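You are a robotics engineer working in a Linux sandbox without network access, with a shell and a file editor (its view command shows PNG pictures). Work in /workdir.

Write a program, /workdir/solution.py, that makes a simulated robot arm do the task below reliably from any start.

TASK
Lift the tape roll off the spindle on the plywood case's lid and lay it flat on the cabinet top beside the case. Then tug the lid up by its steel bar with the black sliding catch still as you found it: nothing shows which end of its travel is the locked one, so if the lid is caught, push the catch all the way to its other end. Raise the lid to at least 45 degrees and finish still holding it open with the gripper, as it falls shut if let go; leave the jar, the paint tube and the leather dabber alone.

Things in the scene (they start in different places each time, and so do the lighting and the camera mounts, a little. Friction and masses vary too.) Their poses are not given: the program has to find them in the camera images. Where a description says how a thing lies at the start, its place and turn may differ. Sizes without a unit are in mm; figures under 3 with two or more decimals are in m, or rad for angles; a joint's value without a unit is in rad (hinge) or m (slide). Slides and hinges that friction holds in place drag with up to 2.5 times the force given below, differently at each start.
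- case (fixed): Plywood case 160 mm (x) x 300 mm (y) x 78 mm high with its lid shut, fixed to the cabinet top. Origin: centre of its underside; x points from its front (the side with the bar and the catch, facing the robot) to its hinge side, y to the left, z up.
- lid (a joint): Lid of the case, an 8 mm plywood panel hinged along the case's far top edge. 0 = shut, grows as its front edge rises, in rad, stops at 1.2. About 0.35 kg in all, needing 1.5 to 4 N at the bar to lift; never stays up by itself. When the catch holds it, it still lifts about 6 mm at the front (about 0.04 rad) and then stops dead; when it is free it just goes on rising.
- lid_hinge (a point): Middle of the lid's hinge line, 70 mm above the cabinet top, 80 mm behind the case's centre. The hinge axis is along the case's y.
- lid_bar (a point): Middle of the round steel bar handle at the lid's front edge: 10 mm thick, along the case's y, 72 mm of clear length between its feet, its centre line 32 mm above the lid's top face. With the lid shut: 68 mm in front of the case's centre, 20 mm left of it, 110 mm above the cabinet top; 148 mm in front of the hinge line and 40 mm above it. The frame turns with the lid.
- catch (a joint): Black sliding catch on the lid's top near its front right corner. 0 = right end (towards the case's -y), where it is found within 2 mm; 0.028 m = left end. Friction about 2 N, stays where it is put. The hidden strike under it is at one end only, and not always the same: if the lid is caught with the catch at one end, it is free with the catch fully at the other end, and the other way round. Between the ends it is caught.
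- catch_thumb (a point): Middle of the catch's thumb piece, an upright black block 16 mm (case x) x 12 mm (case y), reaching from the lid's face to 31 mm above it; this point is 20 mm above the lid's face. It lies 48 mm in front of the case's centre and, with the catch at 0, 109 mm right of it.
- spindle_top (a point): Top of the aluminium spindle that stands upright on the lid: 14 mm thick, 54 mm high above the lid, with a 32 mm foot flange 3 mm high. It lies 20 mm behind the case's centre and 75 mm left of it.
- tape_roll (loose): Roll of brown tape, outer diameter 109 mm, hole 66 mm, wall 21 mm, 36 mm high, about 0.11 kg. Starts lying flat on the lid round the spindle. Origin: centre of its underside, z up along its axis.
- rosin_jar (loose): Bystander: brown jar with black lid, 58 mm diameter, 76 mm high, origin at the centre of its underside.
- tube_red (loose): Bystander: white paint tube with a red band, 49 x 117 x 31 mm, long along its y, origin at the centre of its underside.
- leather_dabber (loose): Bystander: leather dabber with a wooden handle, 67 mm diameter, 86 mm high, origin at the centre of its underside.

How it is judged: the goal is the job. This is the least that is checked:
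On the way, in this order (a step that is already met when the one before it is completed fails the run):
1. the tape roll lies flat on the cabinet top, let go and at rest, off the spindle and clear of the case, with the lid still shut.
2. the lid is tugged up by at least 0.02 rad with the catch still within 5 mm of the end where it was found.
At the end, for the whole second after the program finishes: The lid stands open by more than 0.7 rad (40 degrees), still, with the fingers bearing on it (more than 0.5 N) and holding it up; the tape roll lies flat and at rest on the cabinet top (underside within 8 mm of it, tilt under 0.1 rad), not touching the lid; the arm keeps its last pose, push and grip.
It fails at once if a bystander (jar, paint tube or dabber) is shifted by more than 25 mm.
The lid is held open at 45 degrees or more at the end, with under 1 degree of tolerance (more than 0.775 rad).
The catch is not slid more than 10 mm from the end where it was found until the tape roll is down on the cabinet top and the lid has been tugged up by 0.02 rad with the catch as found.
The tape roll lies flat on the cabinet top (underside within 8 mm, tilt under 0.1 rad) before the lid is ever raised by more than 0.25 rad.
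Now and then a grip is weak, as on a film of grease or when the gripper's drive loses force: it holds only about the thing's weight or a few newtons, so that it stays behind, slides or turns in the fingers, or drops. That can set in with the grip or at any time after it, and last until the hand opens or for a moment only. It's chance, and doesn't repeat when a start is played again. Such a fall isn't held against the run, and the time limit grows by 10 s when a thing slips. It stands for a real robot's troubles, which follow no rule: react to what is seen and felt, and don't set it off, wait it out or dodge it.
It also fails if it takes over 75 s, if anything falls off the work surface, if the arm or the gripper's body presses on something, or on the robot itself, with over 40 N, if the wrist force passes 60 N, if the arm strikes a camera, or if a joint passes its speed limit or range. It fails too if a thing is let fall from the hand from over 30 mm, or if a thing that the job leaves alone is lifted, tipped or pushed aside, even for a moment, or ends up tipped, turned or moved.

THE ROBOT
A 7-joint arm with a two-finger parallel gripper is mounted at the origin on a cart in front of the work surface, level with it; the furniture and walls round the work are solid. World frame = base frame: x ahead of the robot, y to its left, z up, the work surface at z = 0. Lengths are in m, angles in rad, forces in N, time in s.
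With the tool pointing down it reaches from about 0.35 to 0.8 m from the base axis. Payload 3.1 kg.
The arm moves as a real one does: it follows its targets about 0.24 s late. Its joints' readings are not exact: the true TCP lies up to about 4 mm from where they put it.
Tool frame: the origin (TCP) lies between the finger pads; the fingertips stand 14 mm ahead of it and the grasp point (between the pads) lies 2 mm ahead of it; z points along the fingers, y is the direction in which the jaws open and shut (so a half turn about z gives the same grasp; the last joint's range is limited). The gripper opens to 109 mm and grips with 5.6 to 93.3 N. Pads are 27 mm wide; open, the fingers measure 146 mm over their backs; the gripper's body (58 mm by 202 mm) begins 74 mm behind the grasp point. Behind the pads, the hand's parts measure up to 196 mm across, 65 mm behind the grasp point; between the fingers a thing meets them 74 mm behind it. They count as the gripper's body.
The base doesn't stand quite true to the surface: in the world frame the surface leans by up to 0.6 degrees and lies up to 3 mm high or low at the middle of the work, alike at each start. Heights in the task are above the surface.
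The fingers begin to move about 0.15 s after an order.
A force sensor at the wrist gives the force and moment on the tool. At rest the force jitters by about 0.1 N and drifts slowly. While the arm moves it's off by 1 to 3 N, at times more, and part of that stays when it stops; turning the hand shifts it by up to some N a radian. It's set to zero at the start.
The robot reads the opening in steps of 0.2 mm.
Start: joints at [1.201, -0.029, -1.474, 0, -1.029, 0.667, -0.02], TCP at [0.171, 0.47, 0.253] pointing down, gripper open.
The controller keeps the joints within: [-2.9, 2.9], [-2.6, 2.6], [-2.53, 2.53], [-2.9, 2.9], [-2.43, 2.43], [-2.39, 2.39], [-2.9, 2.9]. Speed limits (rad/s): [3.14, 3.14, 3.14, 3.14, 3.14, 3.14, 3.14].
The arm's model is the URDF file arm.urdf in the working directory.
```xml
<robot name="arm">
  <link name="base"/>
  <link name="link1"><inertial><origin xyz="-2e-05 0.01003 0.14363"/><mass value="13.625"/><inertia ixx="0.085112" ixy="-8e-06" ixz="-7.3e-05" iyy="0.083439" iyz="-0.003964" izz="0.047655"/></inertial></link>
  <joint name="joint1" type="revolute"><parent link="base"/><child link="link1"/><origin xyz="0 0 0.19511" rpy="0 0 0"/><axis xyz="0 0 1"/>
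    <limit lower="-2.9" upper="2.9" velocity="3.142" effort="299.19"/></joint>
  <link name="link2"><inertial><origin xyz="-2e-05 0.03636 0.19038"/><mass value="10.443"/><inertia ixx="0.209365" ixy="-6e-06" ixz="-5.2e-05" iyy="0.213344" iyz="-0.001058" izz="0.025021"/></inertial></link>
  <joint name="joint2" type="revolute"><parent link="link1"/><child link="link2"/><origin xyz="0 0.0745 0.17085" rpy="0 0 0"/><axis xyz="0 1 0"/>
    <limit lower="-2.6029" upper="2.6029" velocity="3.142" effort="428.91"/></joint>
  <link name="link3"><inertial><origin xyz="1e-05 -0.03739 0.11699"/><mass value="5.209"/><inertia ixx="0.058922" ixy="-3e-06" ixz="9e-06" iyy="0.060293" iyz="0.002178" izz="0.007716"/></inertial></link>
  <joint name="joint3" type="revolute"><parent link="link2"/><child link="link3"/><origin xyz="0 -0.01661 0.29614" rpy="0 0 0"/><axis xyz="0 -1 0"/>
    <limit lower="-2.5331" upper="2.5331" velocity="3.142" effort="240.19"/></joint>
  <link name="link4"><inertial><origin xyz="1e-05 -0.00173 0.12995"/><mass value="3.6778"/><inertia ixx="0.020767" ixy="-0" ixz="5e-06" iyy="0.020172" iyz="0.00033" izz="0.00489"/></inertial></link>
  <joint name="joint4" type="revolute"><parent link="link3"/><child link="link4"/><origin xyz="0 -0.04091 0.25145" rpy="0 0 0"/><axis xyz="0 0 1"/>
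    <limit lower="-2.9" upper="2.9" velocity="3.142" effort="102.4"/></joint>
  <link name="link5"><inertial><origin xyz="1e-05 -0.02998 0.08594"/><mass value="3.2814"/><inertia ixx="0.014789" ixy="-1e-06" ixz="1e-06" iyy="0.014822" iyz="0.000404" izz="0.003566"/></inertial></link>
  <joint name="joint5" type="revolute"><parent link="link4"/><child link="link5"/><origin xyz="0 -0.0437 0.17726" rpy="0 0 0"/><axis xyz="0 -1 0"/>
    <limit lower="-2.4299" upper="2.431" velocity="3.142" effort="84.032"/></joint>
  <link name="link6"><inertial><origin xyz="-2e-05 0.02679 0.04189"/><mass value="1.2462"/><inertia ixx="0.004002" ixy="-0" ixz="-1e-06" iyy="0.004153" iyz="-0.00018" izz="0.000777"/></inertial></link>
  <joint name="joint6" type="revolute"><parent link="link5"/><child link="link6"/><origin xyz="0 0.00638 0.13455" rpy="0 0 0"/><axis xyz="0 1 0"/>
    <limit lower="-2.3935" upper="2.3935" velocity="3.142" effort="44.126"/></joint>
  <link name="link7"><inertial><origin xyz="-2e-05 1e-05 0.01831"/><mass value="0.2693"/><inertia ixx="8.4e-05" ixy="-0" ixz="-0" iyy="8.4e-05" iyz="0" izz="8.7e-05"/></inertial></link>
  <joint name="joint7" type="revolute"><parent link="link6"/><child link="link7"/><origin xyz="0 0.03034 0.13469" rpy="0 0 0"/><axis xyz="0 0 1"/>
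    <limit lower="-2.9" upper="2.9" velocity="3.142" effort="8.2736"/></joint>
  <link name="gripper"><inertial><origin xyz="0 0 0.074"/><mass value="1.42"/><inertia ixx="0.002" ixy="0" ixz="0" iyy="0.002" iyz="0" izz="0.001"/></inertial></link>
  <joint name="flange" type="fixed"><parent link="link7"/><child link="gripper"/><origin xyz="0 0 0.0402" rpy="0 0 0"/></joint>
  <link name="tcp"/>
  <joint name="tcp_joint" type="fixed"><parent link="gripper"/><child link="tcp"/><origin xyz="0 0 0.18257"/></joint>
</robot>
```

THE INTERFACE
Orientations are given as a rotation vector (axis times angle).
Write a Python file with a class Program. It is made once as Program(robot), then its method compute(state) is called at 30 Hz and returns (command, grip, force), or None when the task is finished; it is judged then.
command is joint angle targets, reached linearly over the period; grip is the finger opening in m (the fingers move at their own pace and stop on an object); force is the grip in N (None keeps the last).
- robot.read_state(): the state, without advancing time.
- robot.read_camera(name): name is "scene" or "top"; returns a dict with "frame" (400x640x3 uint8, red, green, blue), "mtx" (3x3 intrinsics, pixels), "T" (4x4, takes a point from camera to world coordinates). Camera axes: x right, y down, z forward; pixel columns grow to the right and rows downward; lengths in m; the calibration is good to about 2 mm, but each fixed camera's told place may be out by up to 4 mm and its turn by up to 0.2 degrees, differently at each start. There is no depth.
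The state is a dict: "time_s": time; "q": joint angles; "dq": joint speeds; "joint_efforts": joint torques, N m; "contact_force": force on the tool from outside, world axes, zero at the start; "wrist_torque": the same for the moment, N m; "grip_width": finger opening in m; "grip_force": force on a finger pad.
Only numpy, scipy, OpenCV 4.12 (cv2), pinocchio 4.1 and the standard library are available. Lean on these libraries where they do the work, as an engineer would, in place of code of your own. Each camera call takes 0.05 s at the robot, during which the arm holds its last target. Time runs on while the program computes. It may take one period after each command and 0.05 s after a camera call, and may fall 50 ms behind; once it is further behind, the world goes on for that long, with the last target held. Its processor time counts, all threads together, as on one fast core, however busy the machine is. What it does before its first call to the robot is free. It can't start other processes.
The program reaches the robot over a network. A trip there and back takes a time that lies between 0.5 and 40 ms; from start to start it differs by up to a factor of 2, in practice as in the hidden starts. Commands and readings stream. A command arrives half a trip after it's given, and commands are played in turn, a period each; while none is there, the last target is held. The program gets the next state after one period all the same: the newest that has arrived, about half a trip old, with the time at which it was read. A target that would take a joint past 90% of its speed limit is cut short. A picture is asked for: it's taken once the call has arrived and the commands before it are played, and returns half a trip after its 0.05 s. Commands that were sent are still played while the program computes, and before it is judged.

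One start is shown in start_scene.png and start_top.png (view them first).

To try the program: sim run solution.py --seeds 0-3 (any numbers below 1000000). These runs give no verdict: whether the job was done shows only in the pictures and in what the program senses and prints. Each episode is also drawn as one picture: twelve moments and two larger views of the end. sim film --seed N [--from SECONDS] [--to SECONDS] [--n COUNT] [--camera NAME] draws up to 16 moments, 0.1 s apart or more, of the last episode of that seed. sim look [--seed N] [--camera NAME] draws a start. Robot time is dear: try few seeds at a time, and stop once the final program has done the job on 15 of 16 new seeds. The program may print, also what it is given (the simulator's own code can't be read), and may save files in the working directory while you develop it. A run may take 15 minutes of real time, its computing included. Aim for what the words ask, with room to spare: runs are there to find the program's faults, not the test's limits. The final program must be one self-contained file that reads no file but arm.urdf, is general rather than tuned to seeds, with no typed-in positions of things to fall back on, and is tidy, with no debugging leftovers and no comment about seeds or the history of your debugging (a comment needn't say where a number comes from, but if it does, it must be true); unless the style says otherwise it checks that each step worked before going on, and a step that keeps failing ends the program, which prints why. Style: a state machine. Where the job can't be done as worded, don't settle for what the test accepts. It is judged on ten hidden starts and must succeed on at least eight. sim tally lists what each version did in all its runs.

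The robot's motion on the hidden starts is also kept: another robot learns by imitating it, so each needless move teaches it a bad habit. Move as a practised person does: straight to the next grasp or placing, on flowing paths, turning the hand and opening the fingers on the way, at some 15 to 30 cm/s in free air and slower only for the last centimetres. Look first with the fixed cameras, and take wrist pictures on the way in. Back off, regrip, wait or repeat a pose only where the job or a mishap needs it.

View /workdir/start_scene.png

View /workdir/start_top.png

```bash
cd /workdir; ls -la; sim --help; cat arm.urdf | head -50; nproc; python -c "import matplotlib; print(1)"
```

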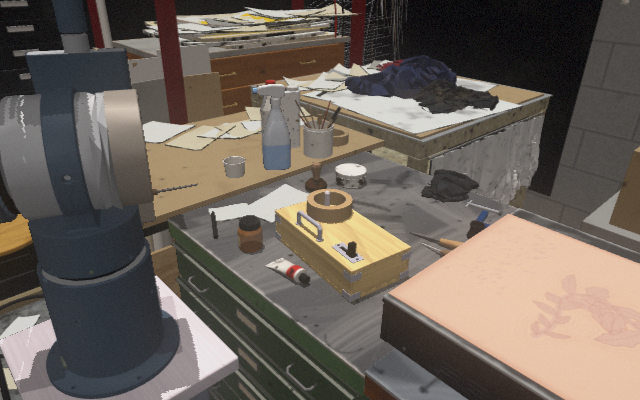

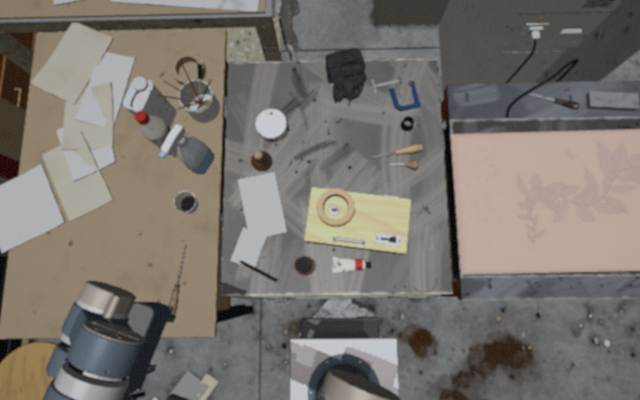

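```text
total 804
drwxr-xr-x  3 agent agent   4096 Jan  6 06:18 .
drwxr-xr-x 23 root  root    4096 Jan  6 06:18 ..
-rw-r--r--  1 agent agent   3497 Jan  1  1970 arm.urdf
drwxr-xr-x  2 agent agent   4096 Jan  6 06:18 pics
-rw-r--r--  1 agent agent 437737 Jan  1  1970 start_scene.png
-rw-r--r--  1 agent agent 364565 Jan  1  1970 start_top.png
usage: sim [-h] {run,look,film,tally} ...

positional arguments:
  {run,look,film,tally}

options:
  -h, --help            show this help message and exit
<robot name="arm">
  <link name="base"/>
  <link name="link1"><inertial><origin xyz="-2e-05 0.01003 0.14363"/><mass value="13.625"/><inertia ixx="0.085112" ixy="-8e-06" ixz="-7.3e-05" iyy="0.083439" iyz="-0.003964" izz="0.047655"/></inertial></link>
  <joint name="joint1" type="revolute"><parent link="base"/><child link="link1"/><origin xyz="0 0 0.19511" rpy="0 0 0"/><axis xyz="0 0 1"/>
    <limit lower="-2.9" upper="2.9" velocity="3.142" effort="299.19"/></joint>
  <link name="link2"><inertial><origin xyz="-2e-05 0.03636 0.19038"/><mass value="10.443"/><inertia ixx="0.209365" ixy="-6e-06" ixz="-5.2e-05" iyy="0.213344" iyz="-0.001058" izz="0.025021"/></inertial></link>
  <joint name="joint2" type="revolute"><parent link="link1"/><child link="link2"/><origin xyz="0 0.0745 0.17085" rpy="0 0 0"/><axis xyz="0 1 0"/>
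    <limit lower="-2.6029" upper="2.6029" velocity="3.142" effort="428.91"/></joint>
  <link name="link3"><inertial><origin xyz="1e-05 -0.03739 0.11699"/><mass value="5.209"/><inertia ixx="0.058922" ixy="-3e-06" ixz="9e-06" iyy="0.060293" iyz="0.002178" izz="0.007716"/></inertial></link>
  <joint name="joint3" type="revolute"><parent link="link2"/><child link="link3"/><origin xyz="0 -0.01661 0.29614" rpy="0 0 0"/><axis xyz="0 -1 0"/>
    <limit lower="-2.5331" upper="2.5331" velocity="3.142" effort="240.19"/></joint>
  <link name="link4"><inertial><origin xyz="1e-05 -0.00173 0.12995"/><mass value="3.6778"/><inertia ixx="0.020767" ixy="-0" ixz="5e-06" iyy="0.020172" iyz="0.00033" izz="0.00489"/></inertial></link>
  <joint name="joint4" type="revolute"><parent link="link3"/><child link="link4"/><origin xyz="0 -0.04091 0.25145" rpy="0 0 0"/><axis xyz="0 0 1"/>
    <limit lower="-2.9" upper="2.9" velocity="3.142" effort="102.4"/></joint>
  <link name="link5"><inertial><origin xyz="1e-05 -0.02998 0.08594"/><mass value="3.2814"/><inertia ixx="0.014789" ixy="-1e-06" ixz="1e-06" iyy="0.014822" iyz="0.000404" izz="0.003566"/></inertial></link>
  <joint name="joint5" type="revolute"><parent link="link4"/><child link="link5"/><origin xyz="0 -0.0437 0.17726" rpy="0 0 0"/><axis xyz="0 -1 0"/>
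    <limit lower="-2.4299" upper="2.431" velocity="3.142" effort="84.032"/></joint>
  <link name="link6"><inertial><origin xyz="-2e-05 0.02679 0.04189"/><mass value="1.2462"/><inertia ixx="0.004002" ixy="-0" ixz="-1e-06" iyy="0.004153" iyz="-0.00018" izz="0.000777"/></inertial></link>
  <joint name="joint6" type="revolute"><parent link="link5"/><child link="link6"/><origin xyz="0 0.00638 0.13455" rpy="0 0 0"/><axis xyz="0 1 0"/>
    <limit lower="-2.3935" upper="2.3935" velocity="3.142" effort="44.126"/></joint>
  <link name="link7"><inertial><origin xyz="-2e-05 1e-05 0.01831"/><mass value="0.2693"/><inertia ixx="8.4e-05" ixy="-0" ixz="-0" iyy="8.4e-05" iyz="0" izz="8.7e-05"/></inertial></link>
  <joint name="joint7" type="revolute"><parent link="link6"/><child link="link7"/><origin xyz="0 0.03034 0.13469" rpy="0 0 0"/><axis xyz="0 0 1"/>
    <limit lower="-2.9" upper="2.9" velocity="3.142" effort="8.2736"/></joint>
  <link name="gripper"><inertial><origin xyz="0 0 0.074"/><mass value="1.42"/><inertia ixx="0.002" ixy="0" ixz="0" iyy="0.002" iyz="0" izz="0.001"/></inertial></link>
  <joint name="flange" type="fixed"><parent link="link7"/><child link="gripper"/><origin xyz="0 0 0.0402" rpy="0 0 0"/></joint>
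  <link name="tcp"/>
  <joint name="tcp_joint" type="fixed"><parent link="gripper"/><child link="tcp"/><origin xyz="0 0 0.18257"/></joint>
</robot>4
Traceback (most recent call last):
  File "<string>", line 1, in <module>
    import matplotlib; print(1)
    ^^^^^^^^^^^^^^^^^
ModuleNotFoundError: No module named 'matplotlib'
```

```bash
cd /workdir; for c in run look film tally; do sim $c --help; done; ls pics; python -V; python -c "import PIL; print(PIL.__version__)"; for s in 0 1 2 3; do sim look --seed $s; done
```

```text
usage: sim run [-h] [--seeds SEEDS] [--film] program

positional arguments:
  program

options:
  -h, --help     show this help message and exit
  --seeds SEEDS
  --film
usage: sim look [-h] [--seed SEED] [--camera CAMERA]

options:
  -h, --help       show this help message and exit
  --seed SEED
  --camera CAMERA
usage: sim film [-h] [--seed SEED] [--from START] [--to STOP] [--n N]
                [--camera CAMERA]

options:
  -h, --help       show this help message and exit
  --seed SEED
  --from START
  --to STOP
  --n N
  --camera CAMERA
usage: sim tally [-h] [program]

positional arguments:
  program

options:
  -h, --help  show this help message and exit
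Python 3.13.15
12.3.0
picture: /workdir/pics/look_1.png
picture: /workdir/pics/look_2.png
picture: /workdir/pics/look_3.png
picture: /workdir/pics/look_4.png
```

View /workdir/pics/look_1.png

View /workdir/pics/look_2.png

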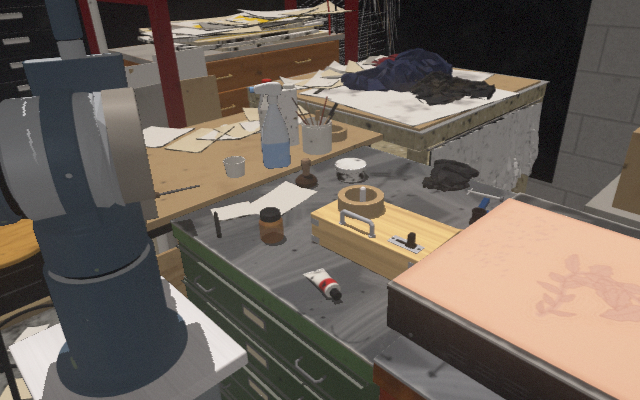

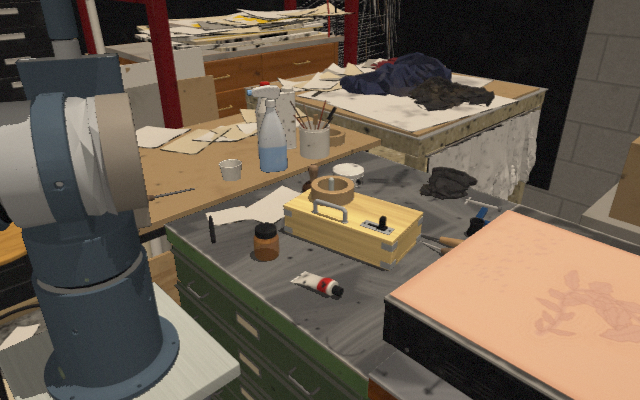

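```bash
cd /workdir; mkdir -p data dev; cat > dev/cap.py <<'E'
import numpy as np, pickle, os, time
class Program:
    def __init__(s, robot):
        d={n:robot.read_camera(n) for n in ("top","scene")}
        d["top2"]=robot.read_camera("top")
        d["state"]=robot.read_state()
        f="/workdir/data/c_%d.pkl"%(time.time()*1000)
        pickle.dump(d,open(f,"wb")); print(f)
    def compute(s,state): return None
E
time sim run dev/cap.py --seeds 0-15; ls data
```

```text
seed 0: ran (1.57 s)
  peaks (forces smoothed over 0.04 s; joint_speed as a share of its limit): {'wrist_N': 0.62, 'joint_speed': 0.0}
  printed:
    /workdir/data/c_1799216467604.pkl
seed 1: ran (1.54 s)
  peaks (forces smoothed over 0.04 s; joint_speed as a share of its limit): {'wrist_N': 0.62, 'joint_speed': 0.0}
  printed:
    /workdir/data/c_1799216466619.pkl
seed 2: ran (1.57 s)
  peaks (forces smoothed over 0.04 s; joint_speed as a share of its limit): {'wrist_N': 0.62, 'joint_speed': 0.0}
  printed:
    /workdir/data/c_1799216467195.pkl
seed 3: ran (1.54 s)
  peaks (forces smoothed over 0.04 s; joint_speed as a share of its limit): {'wrist_N': 0.62, 'joint_speed': 0.0}
  printed:
    /workdir/data/c_1799216467378.pkl
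seed 4: ran (1.55 s)
  peaks (forces smoothed over 0.04 s; joint_speed as a share of its limit): {'wrist_N': 0.62, 'joint_speed': 0.0}
  printed:
    /workdir/data/c_1799216483983.pkl
seed 5: ran (1.54 s)
  peaks (forces smoothed over 0.04 s; joint_speed as a share of its limit): {'wrist_N': 0.62, 'joint_speed': 0.0}
  printed:
    /workdir/data/c_1799216484130.pkl
seed 6: ran (1.57 s)
  peaks (forces smoothed over 0.04 s; joint_speed as a share of its limit): {'wrist_N': 0.62, 'joint_speed': 0.0}
  printed:
    /workdir/data/c_1799216484414.pkl
seed 7: ran (1.57 s)
  peaks (forces smoothed over 0.04 s; joint_speed as a share of its limit): {'wrist_N': 0.62, 'joint_speed': 0.0}
  printed:
    /workdir/data/c_1799216490120.pkl
seed 8: ran (1.54 s)
  peaks (forces smoothed over 0.04 s; joint_speed as a share of its limit): {'wrist_N': 0.62, 'joint_speed': 0.0}
  printed:
    /workdir/data/c_1799216495932.pkl
seed 9: ran (1.57 s)
  peaks (forces smoothed over 0.04 s; joint_speed as a share of its limit): {'wrist_N': 0.62, 'joint_speed': 0.0}
  printed:
    /workdir/data/c_1799216496213.pkl
seed 10: ran (1.57 s)
  peaks (forces smoothed over 0.04 s; joint_speed as a share of its limit): {'wrist_N': 0.62, 'joint_speed': 0.0}
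  printed:
    /workdir/data/c_1799216495726.pkl
seed 11: ran (1.54 s)
  peaks (forces smoothed over 0.04 s; joint_speed as a share of its limit): {'wrist_N': 0.62, 'joint_speed': 0.0}
  printed:
    /workdir/data/c_1799216501578.pkl
seed 12: ran (1.57 s)
  peaks (forces smoothed over 0.04 s; joint_speed as a share of its limit): {'wrist_N': 0.62, 'joint_speed': 0.0}
  printed:
    /workdir/data/c_1799216509116.pkl
seed 13: ran (1.54 s)
  peaks (forces smoothed over 0.04 s; joint_speed as a share of its limit): {'wrist_N': 0.62, 'joint_speed': 0.0}
  printed:
    /workdir/data/c_1799216508006.pkl
seed 14: ran (1.56 s)
  peaks (forces smoothed over 0.04 s; joint_speed as a share of its limit): {'wrist_N': 0.62, 'joint_speed': 0.0}
  printed:
    /workdir/data/c_1799216507764.pkl
seed 15: ran (1.57 s)
  peaks (forces smoothed over 0.04 s; joint_speed as a share of its limit): {'wrist_N': 0.62, 'joint_speed': 0.0}
  printed:
    /workdir/data/c_1799216513866.pkl
16 run
c_1799216466619.pkl
c_1799216467195.pkl
c_1799216467378.pkl
c_1799216467604.pkl
c_1799216483983.pkl
c_1799216484130.pkl
c_1799216484414.pkl
c_1799216490120.pkl
c_1799216495726.pkl
c_1799216495932.pkl
c_1799216496213.pkl
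c_1799216501578.pkl
c_1799216507764.pkl
c_1799216508006.pkl
c_1799216509116.pkl
c_1799216513866.pkl

real	1m12.449s
user	0m0.035s
sys	0m0.016s
```

```bash
cd /workdir/data; i=0; for t in 67604 66619 67195 67378 83983 84130 84414 90120 95932 96213 95726 01578 09116 08006 07764 13866; do mv c_*$t.pkl s$i.pkl; i=$((i+1)); done; cd ..; cat > dev/view.py <<'E'
import pickle,numpy as np,cv2
np.set_printoptions(precision=4,suppress=True)
D=[pickle.load(open(f"data/s{i}.pkl","rb")) for i in range(16)]
for d in D[:3]:
    for n in("top","scene"): print(d[n]["mtx"],d[n]["T"])
print(D[0]["state"])
for n,(x0,x1,y0,y1),k in(("top",(205,475,45,315),1.8),("scene",(160,520,130,360),1.4)):
    t=[cv2.resize(d[n]["frame"][y0:y1,x0:x1,::-1],None,fx=k,fy=k,interpolation=cv2.INTER_CUBIC) for d in D]
    cv2.imwrite(f"pics/all_{n}.png",np.vstack([np.hstack(t[i*4:i*4+4]) for i in range(4)]))
E
python dev/view.py
```

View /workdir/pics/all_top.png

View /workdir/pics/all_scene.png

```text
[[452.0056   0.     322.051 ]
 [  0.     452.0056 200.1179]
 [  0.       0.       1.    ]] [[ 0.004  -0.9814  0.1917  0.2898]
 [-1.     -0.0041 -0.0002  0.0615]
 [ 0.001  -0.1917 -0.9814  1.3944]
 [ 0.      0.      0.      1.    ]]
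[[467.0461   0.     321.3069]
 [  0.     467.0461 197.6108]
 [  0.       0.       1.    ]] [[ 0.7199 -0.3222  0.6148 -0.174 ]
 [-0.6937 -0.3044  0.6528 -0.7026]
 [-0.0232 -0.8964 -0.4427  0.6007]
 [ 0.      0.      0.      1.    ]]
[[452.0056   0.     322.051 ]
 [  0.     452.0056 200.1179]
 [  0.       0.       1.    ]] [[-0.0192 -0.9857  0.1674  0.2921]
 [-0.9998  0.0184 -0.0065  0.0501]
 [ 0.0033 -0.1675 -0.9859  1.3915]
 [ 0.      0.      0.      1.    ]]
[[467.0461   0.     321.3069]
 [  0.     467.0461 197.6108]
 [  0.       0.       1.    ]] [[ 0.7226 -0.3042  0.6207 -0.1588]
 [-0.6912 -0.3205  0.6477 -0.6848]
 [ 0.0019 -0.8971 -0.4418  0.6054]
 [ 0.      0.      0.      1.    ]]
[[452.0056   0.     322.051 ]
 [  0.     452.0056 200.1179]
 [  0.       0.       1.    ]] [[-0.0286 -0.9821  0.1862  0.2764]
 [-0.9995  0.0299  0.0038  0.0435]
 [-0.0093 -0.186  -0.9825  1.418 ]
 [ 0.      0.      0.      1.    ]]
[[467.0461   0.     321.3069]
 [  0.     467.0461 197.6108]
 [  0.       0.       1.    ]] [[ 0.7259 -0.303   0.6174 -0.1782]
 [-0.6877 -0.3318  0.6457 -0.7045]
 [ 0.0092 -0.8933 -0.4493  0.6112]
 [ 0.      0.      0.      1.    ]]
{'time_s': 0.25, 'q': array([ 1.2009, -0.0219, -1.4864,  0.0013, -1.0317,  0.6672, -0.02  ]), 'dq': array([ 0.0006,  0.002 , -0.0028,  0.0008, -0.0023,  0.001 , -0.0001]), 'joint_efforts': array([  0.4229, -49.0146,  49.3696,  -2.5959,   3.6009,  -0.0273,
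         0.0129]), 'contact_force': array([-0.1704, -0.1733, -0.1255]), 'wrist_torque': array([-0.019 ,  0.0232,  0.0017]), 'grip_force': 0.0, 'grip_width': 0.10931099999999999}
```

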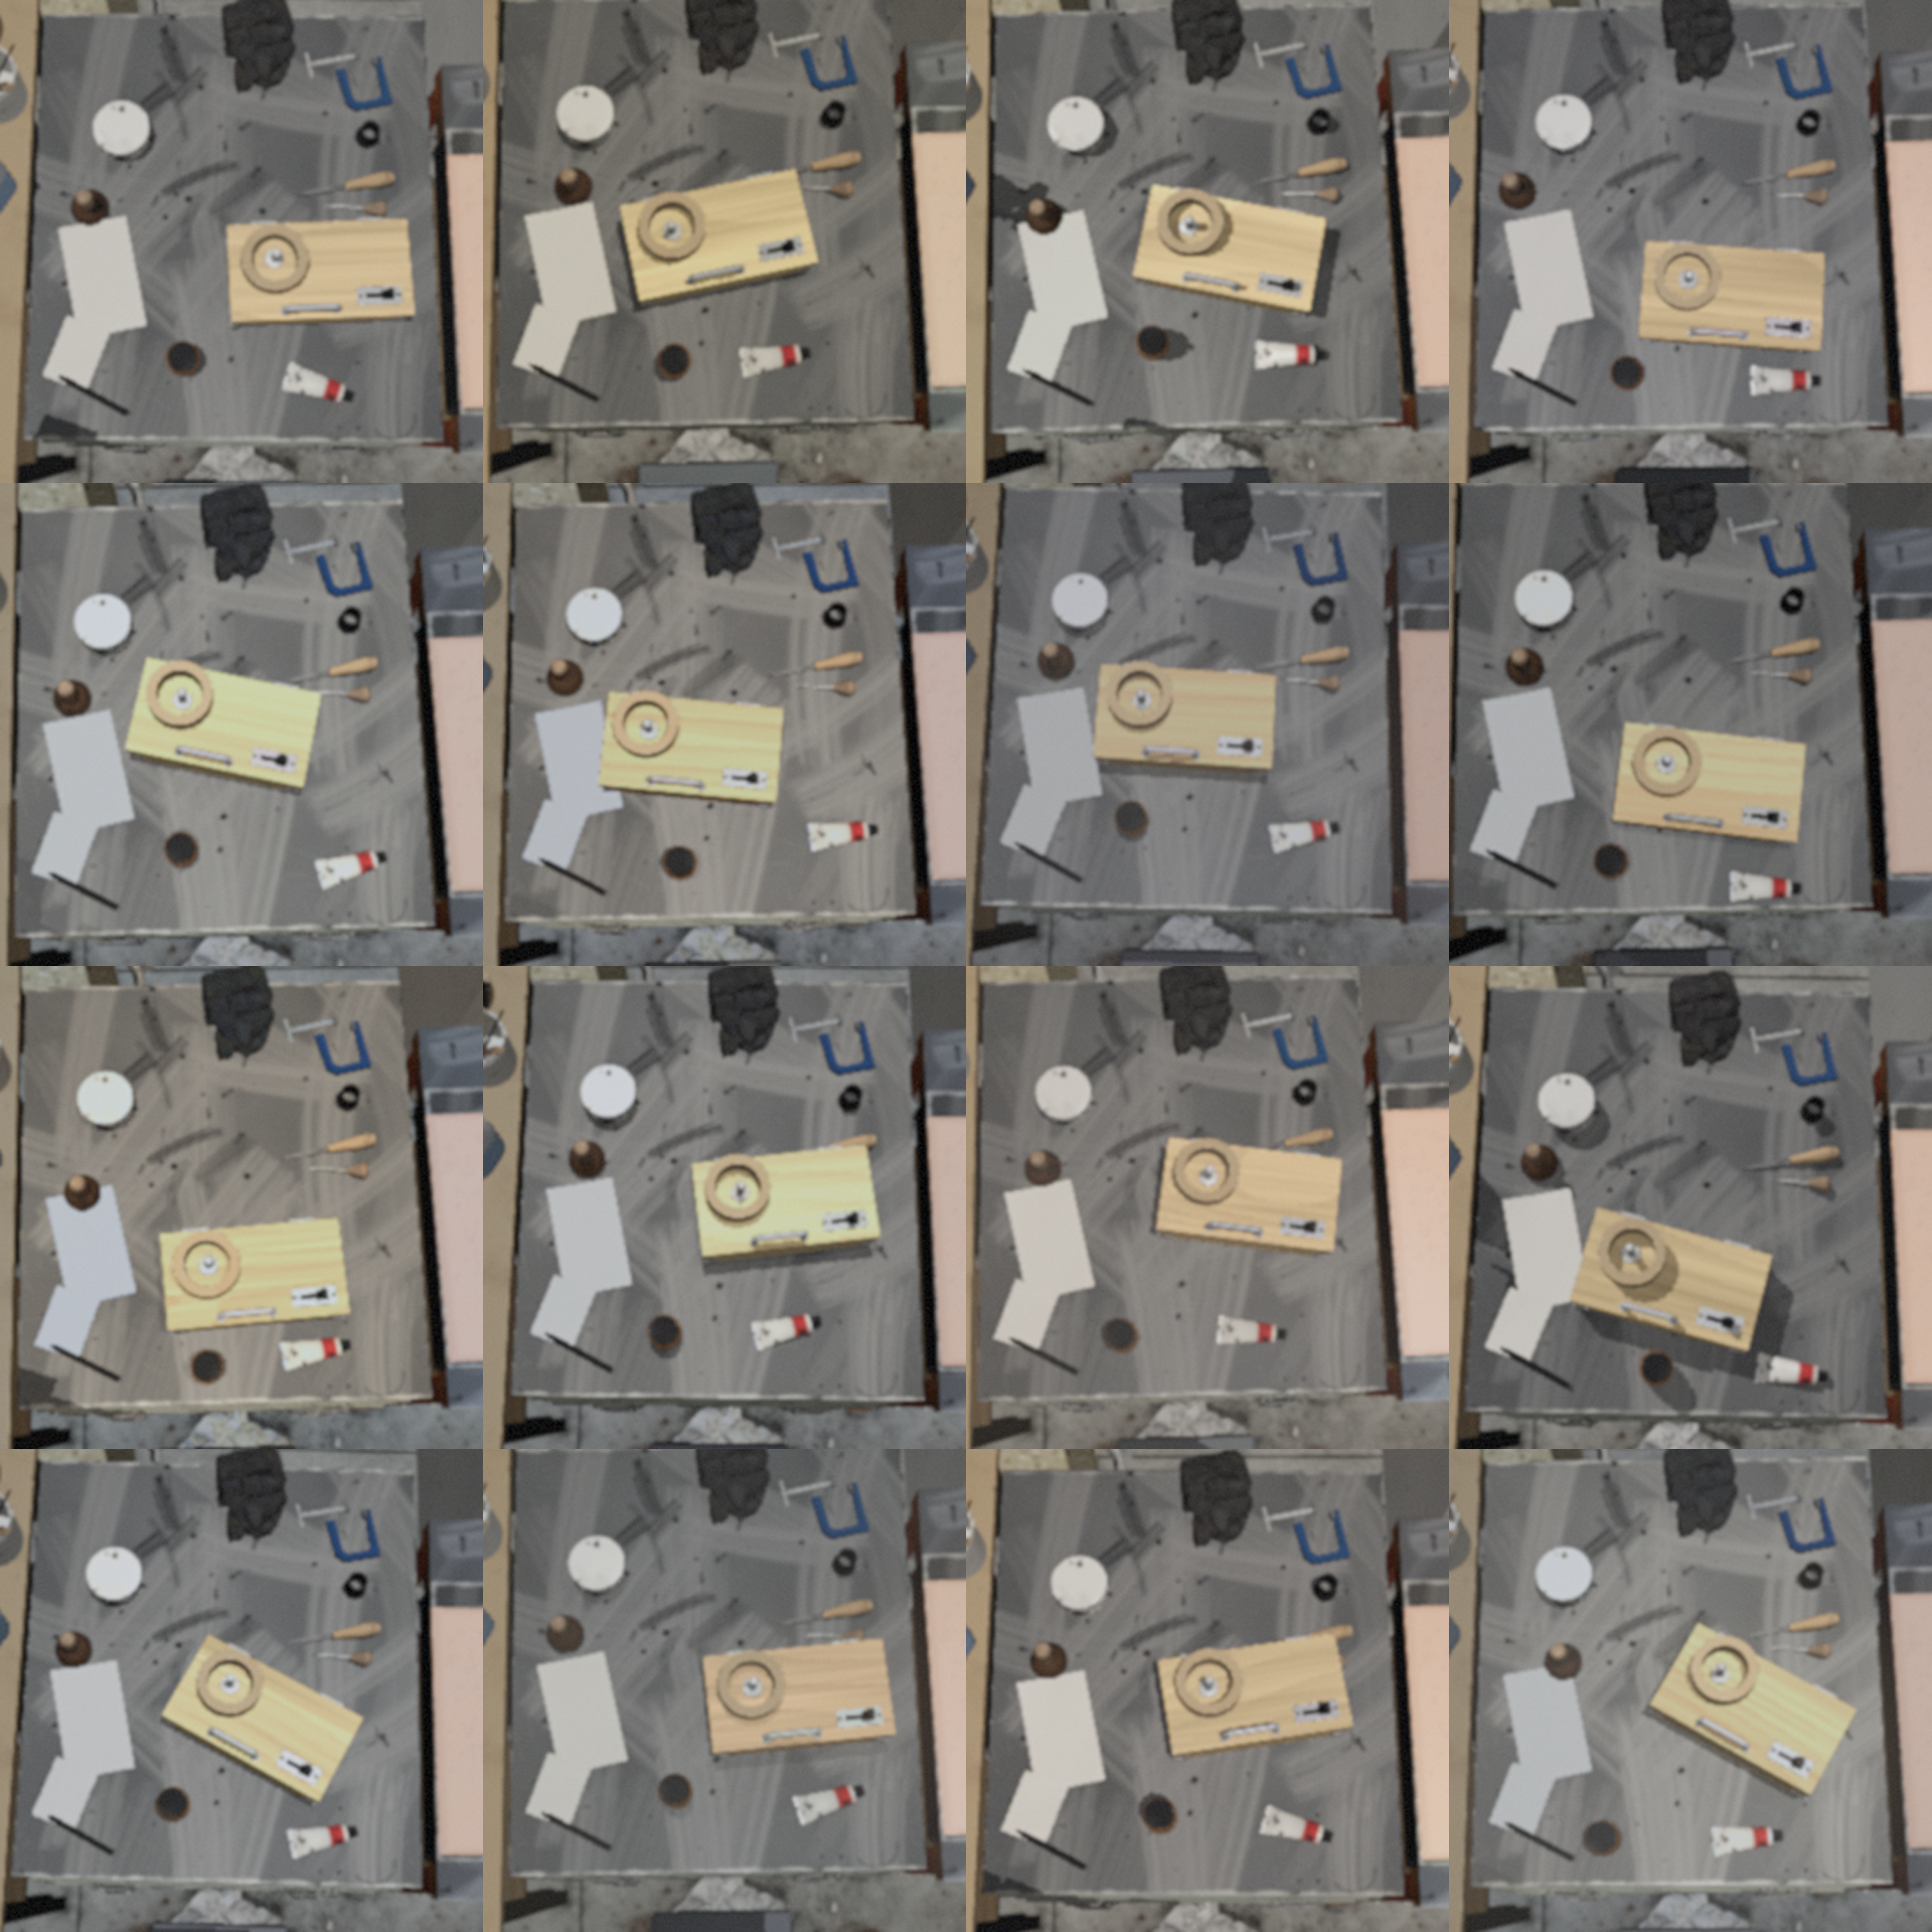

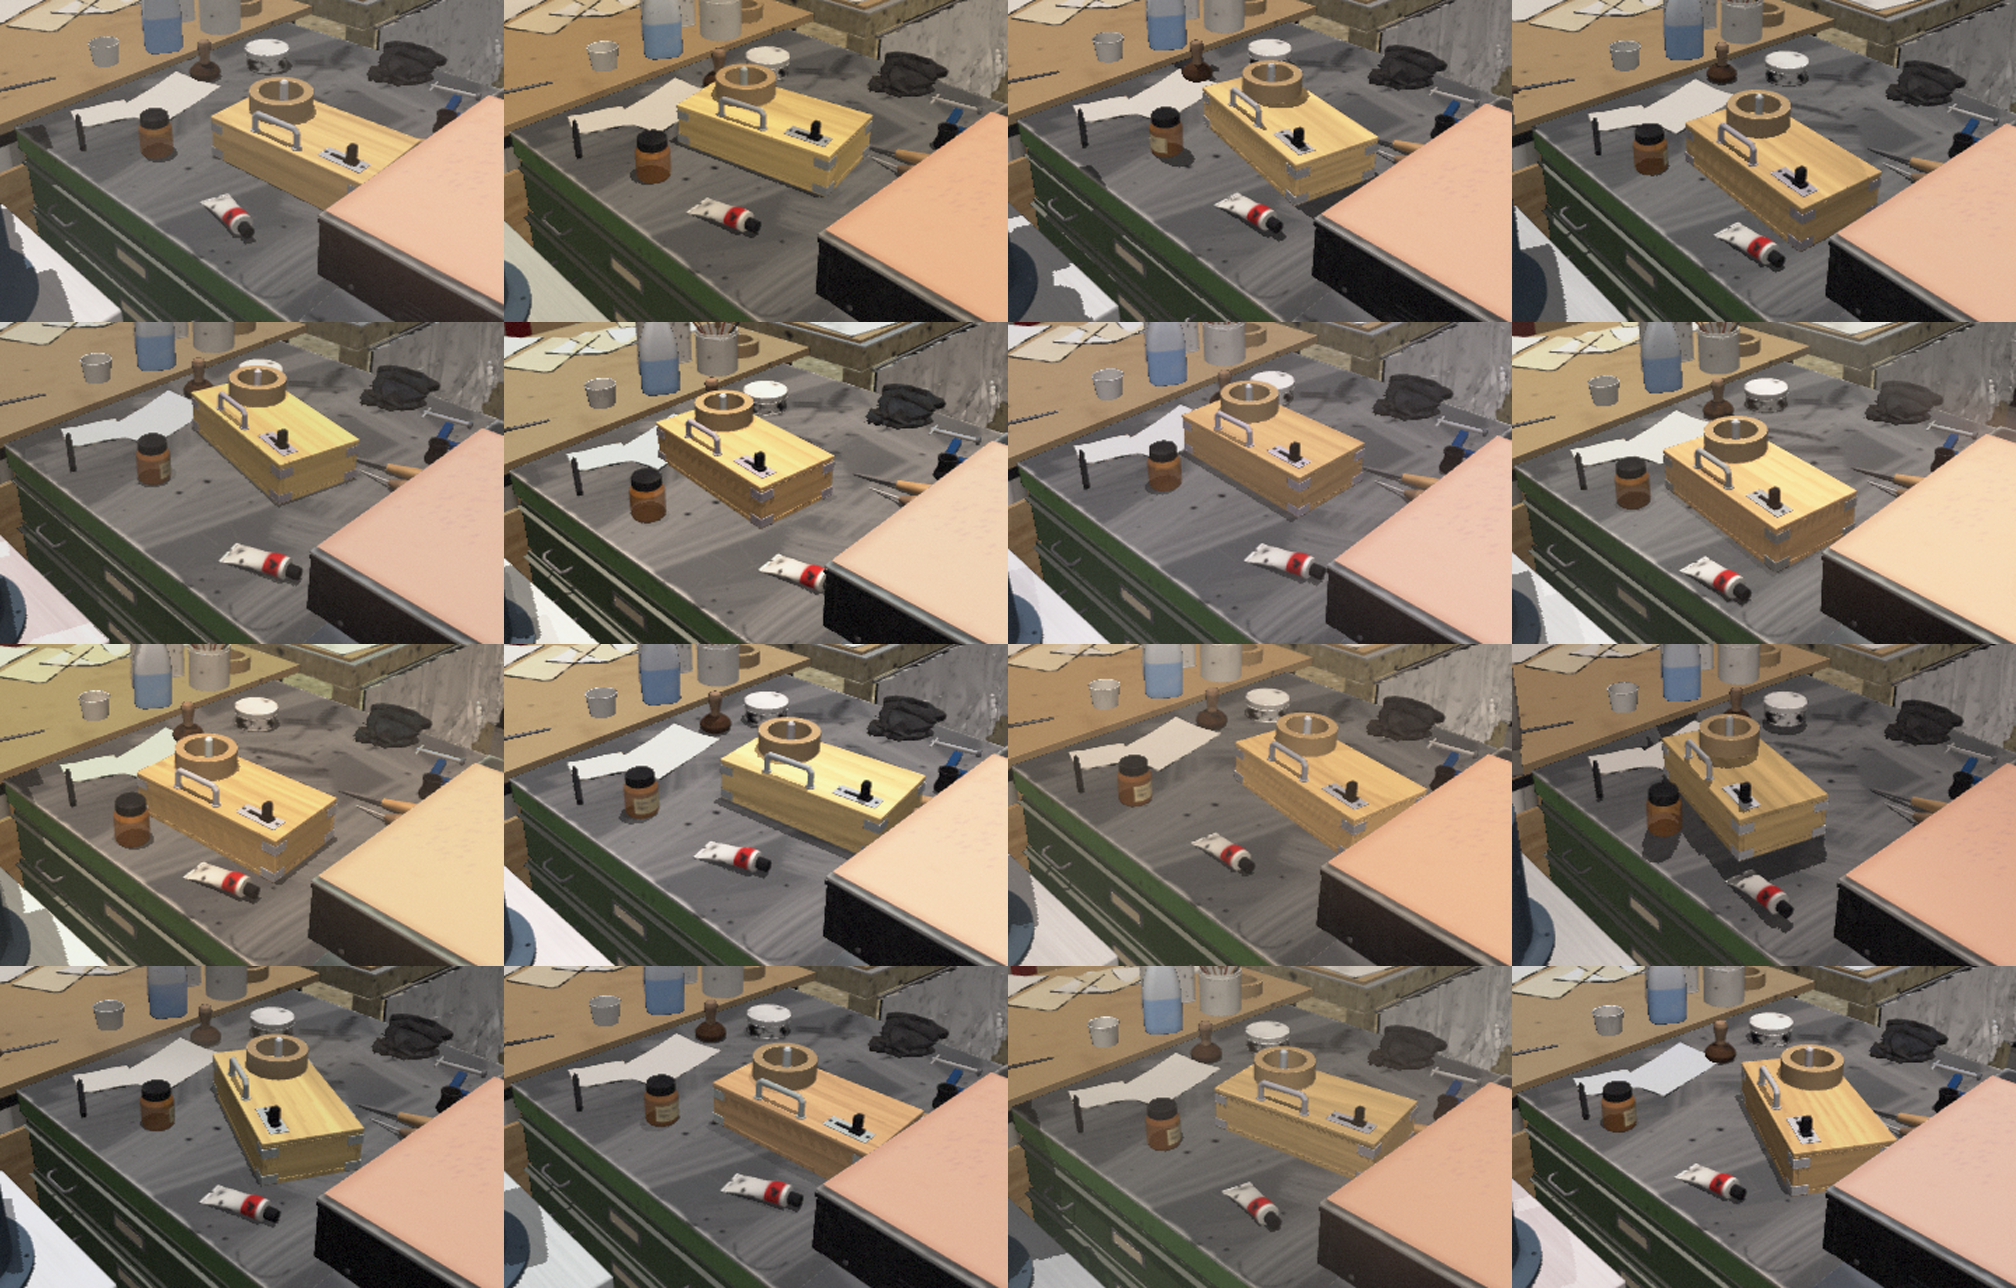

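```bash
cd /workdir; cat > dev/ortho.py <<'E'
import pickle,numpy as np,cv2
D=[pickle.load(open(f"data/s{i}.pkl","rb")) for i in range(16)]
def proj(c,P):
    T=np.linalg.inv(c["T"]); p=(P@T[:3,:3].T+T[:3,3])@c["mtx"].T
    return p[...,:2]/p[...,2:]
def ortho(c,z,res=.001):
    X,Y=np.meshgrid(np.arange(1.1,.2,-res),np.arange(.5,-.5,-res),indexing="ij")
    uv=proj(c,np.dstack([X,Y,X*0+z])).astype("f4")
    im=cv2.remap(c["frame"][...,::-1].copy(),uv[...,0],uv[...,1],cv2.INTER_CUBIC)
    for x in np.arange(.2,1.1,.1):
        r=int((1.1-x)/res); cv2.line(im,(0,r),(2000,r),(0,255,0),1); cv2.putText(im,"%.1f"%x,(0,r),0,.5,(0,255,255))
    for y in np.arange(-.5,.5,.1):
        r=int((.5-y)/res); cv2.line(im,(r,0),(r,2000),(0,255,0),1); cv2.putText(im,"%.1f"%y,(r,15),0,.5,(0,255,255))
    return im
if __name__=="__main__":
  cv2.imwrite("pics/o.png",np.hstack([ortho(D[5]["top"],0),ortho(D[0]["top"],0)]))
  a=cv2.resize(D[5]["top"]["frame"][140:260,260:400,::-1],None,fx=7,fy=7,interpolation=cv2.INTER_NEAREST)
  b=cv2.resize(D[5]["scene"]["frame"][170:290,265:405,::-1],None,fx=7,fy=7,interpolation=cv2.INTER_NEAREST)
  cv2.imwrite("pics/z.png",np.hstack([a,b]))
E
python dev/ortho.py
```

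View /workdir/pics/o.png

View /workdir/pics/z.png

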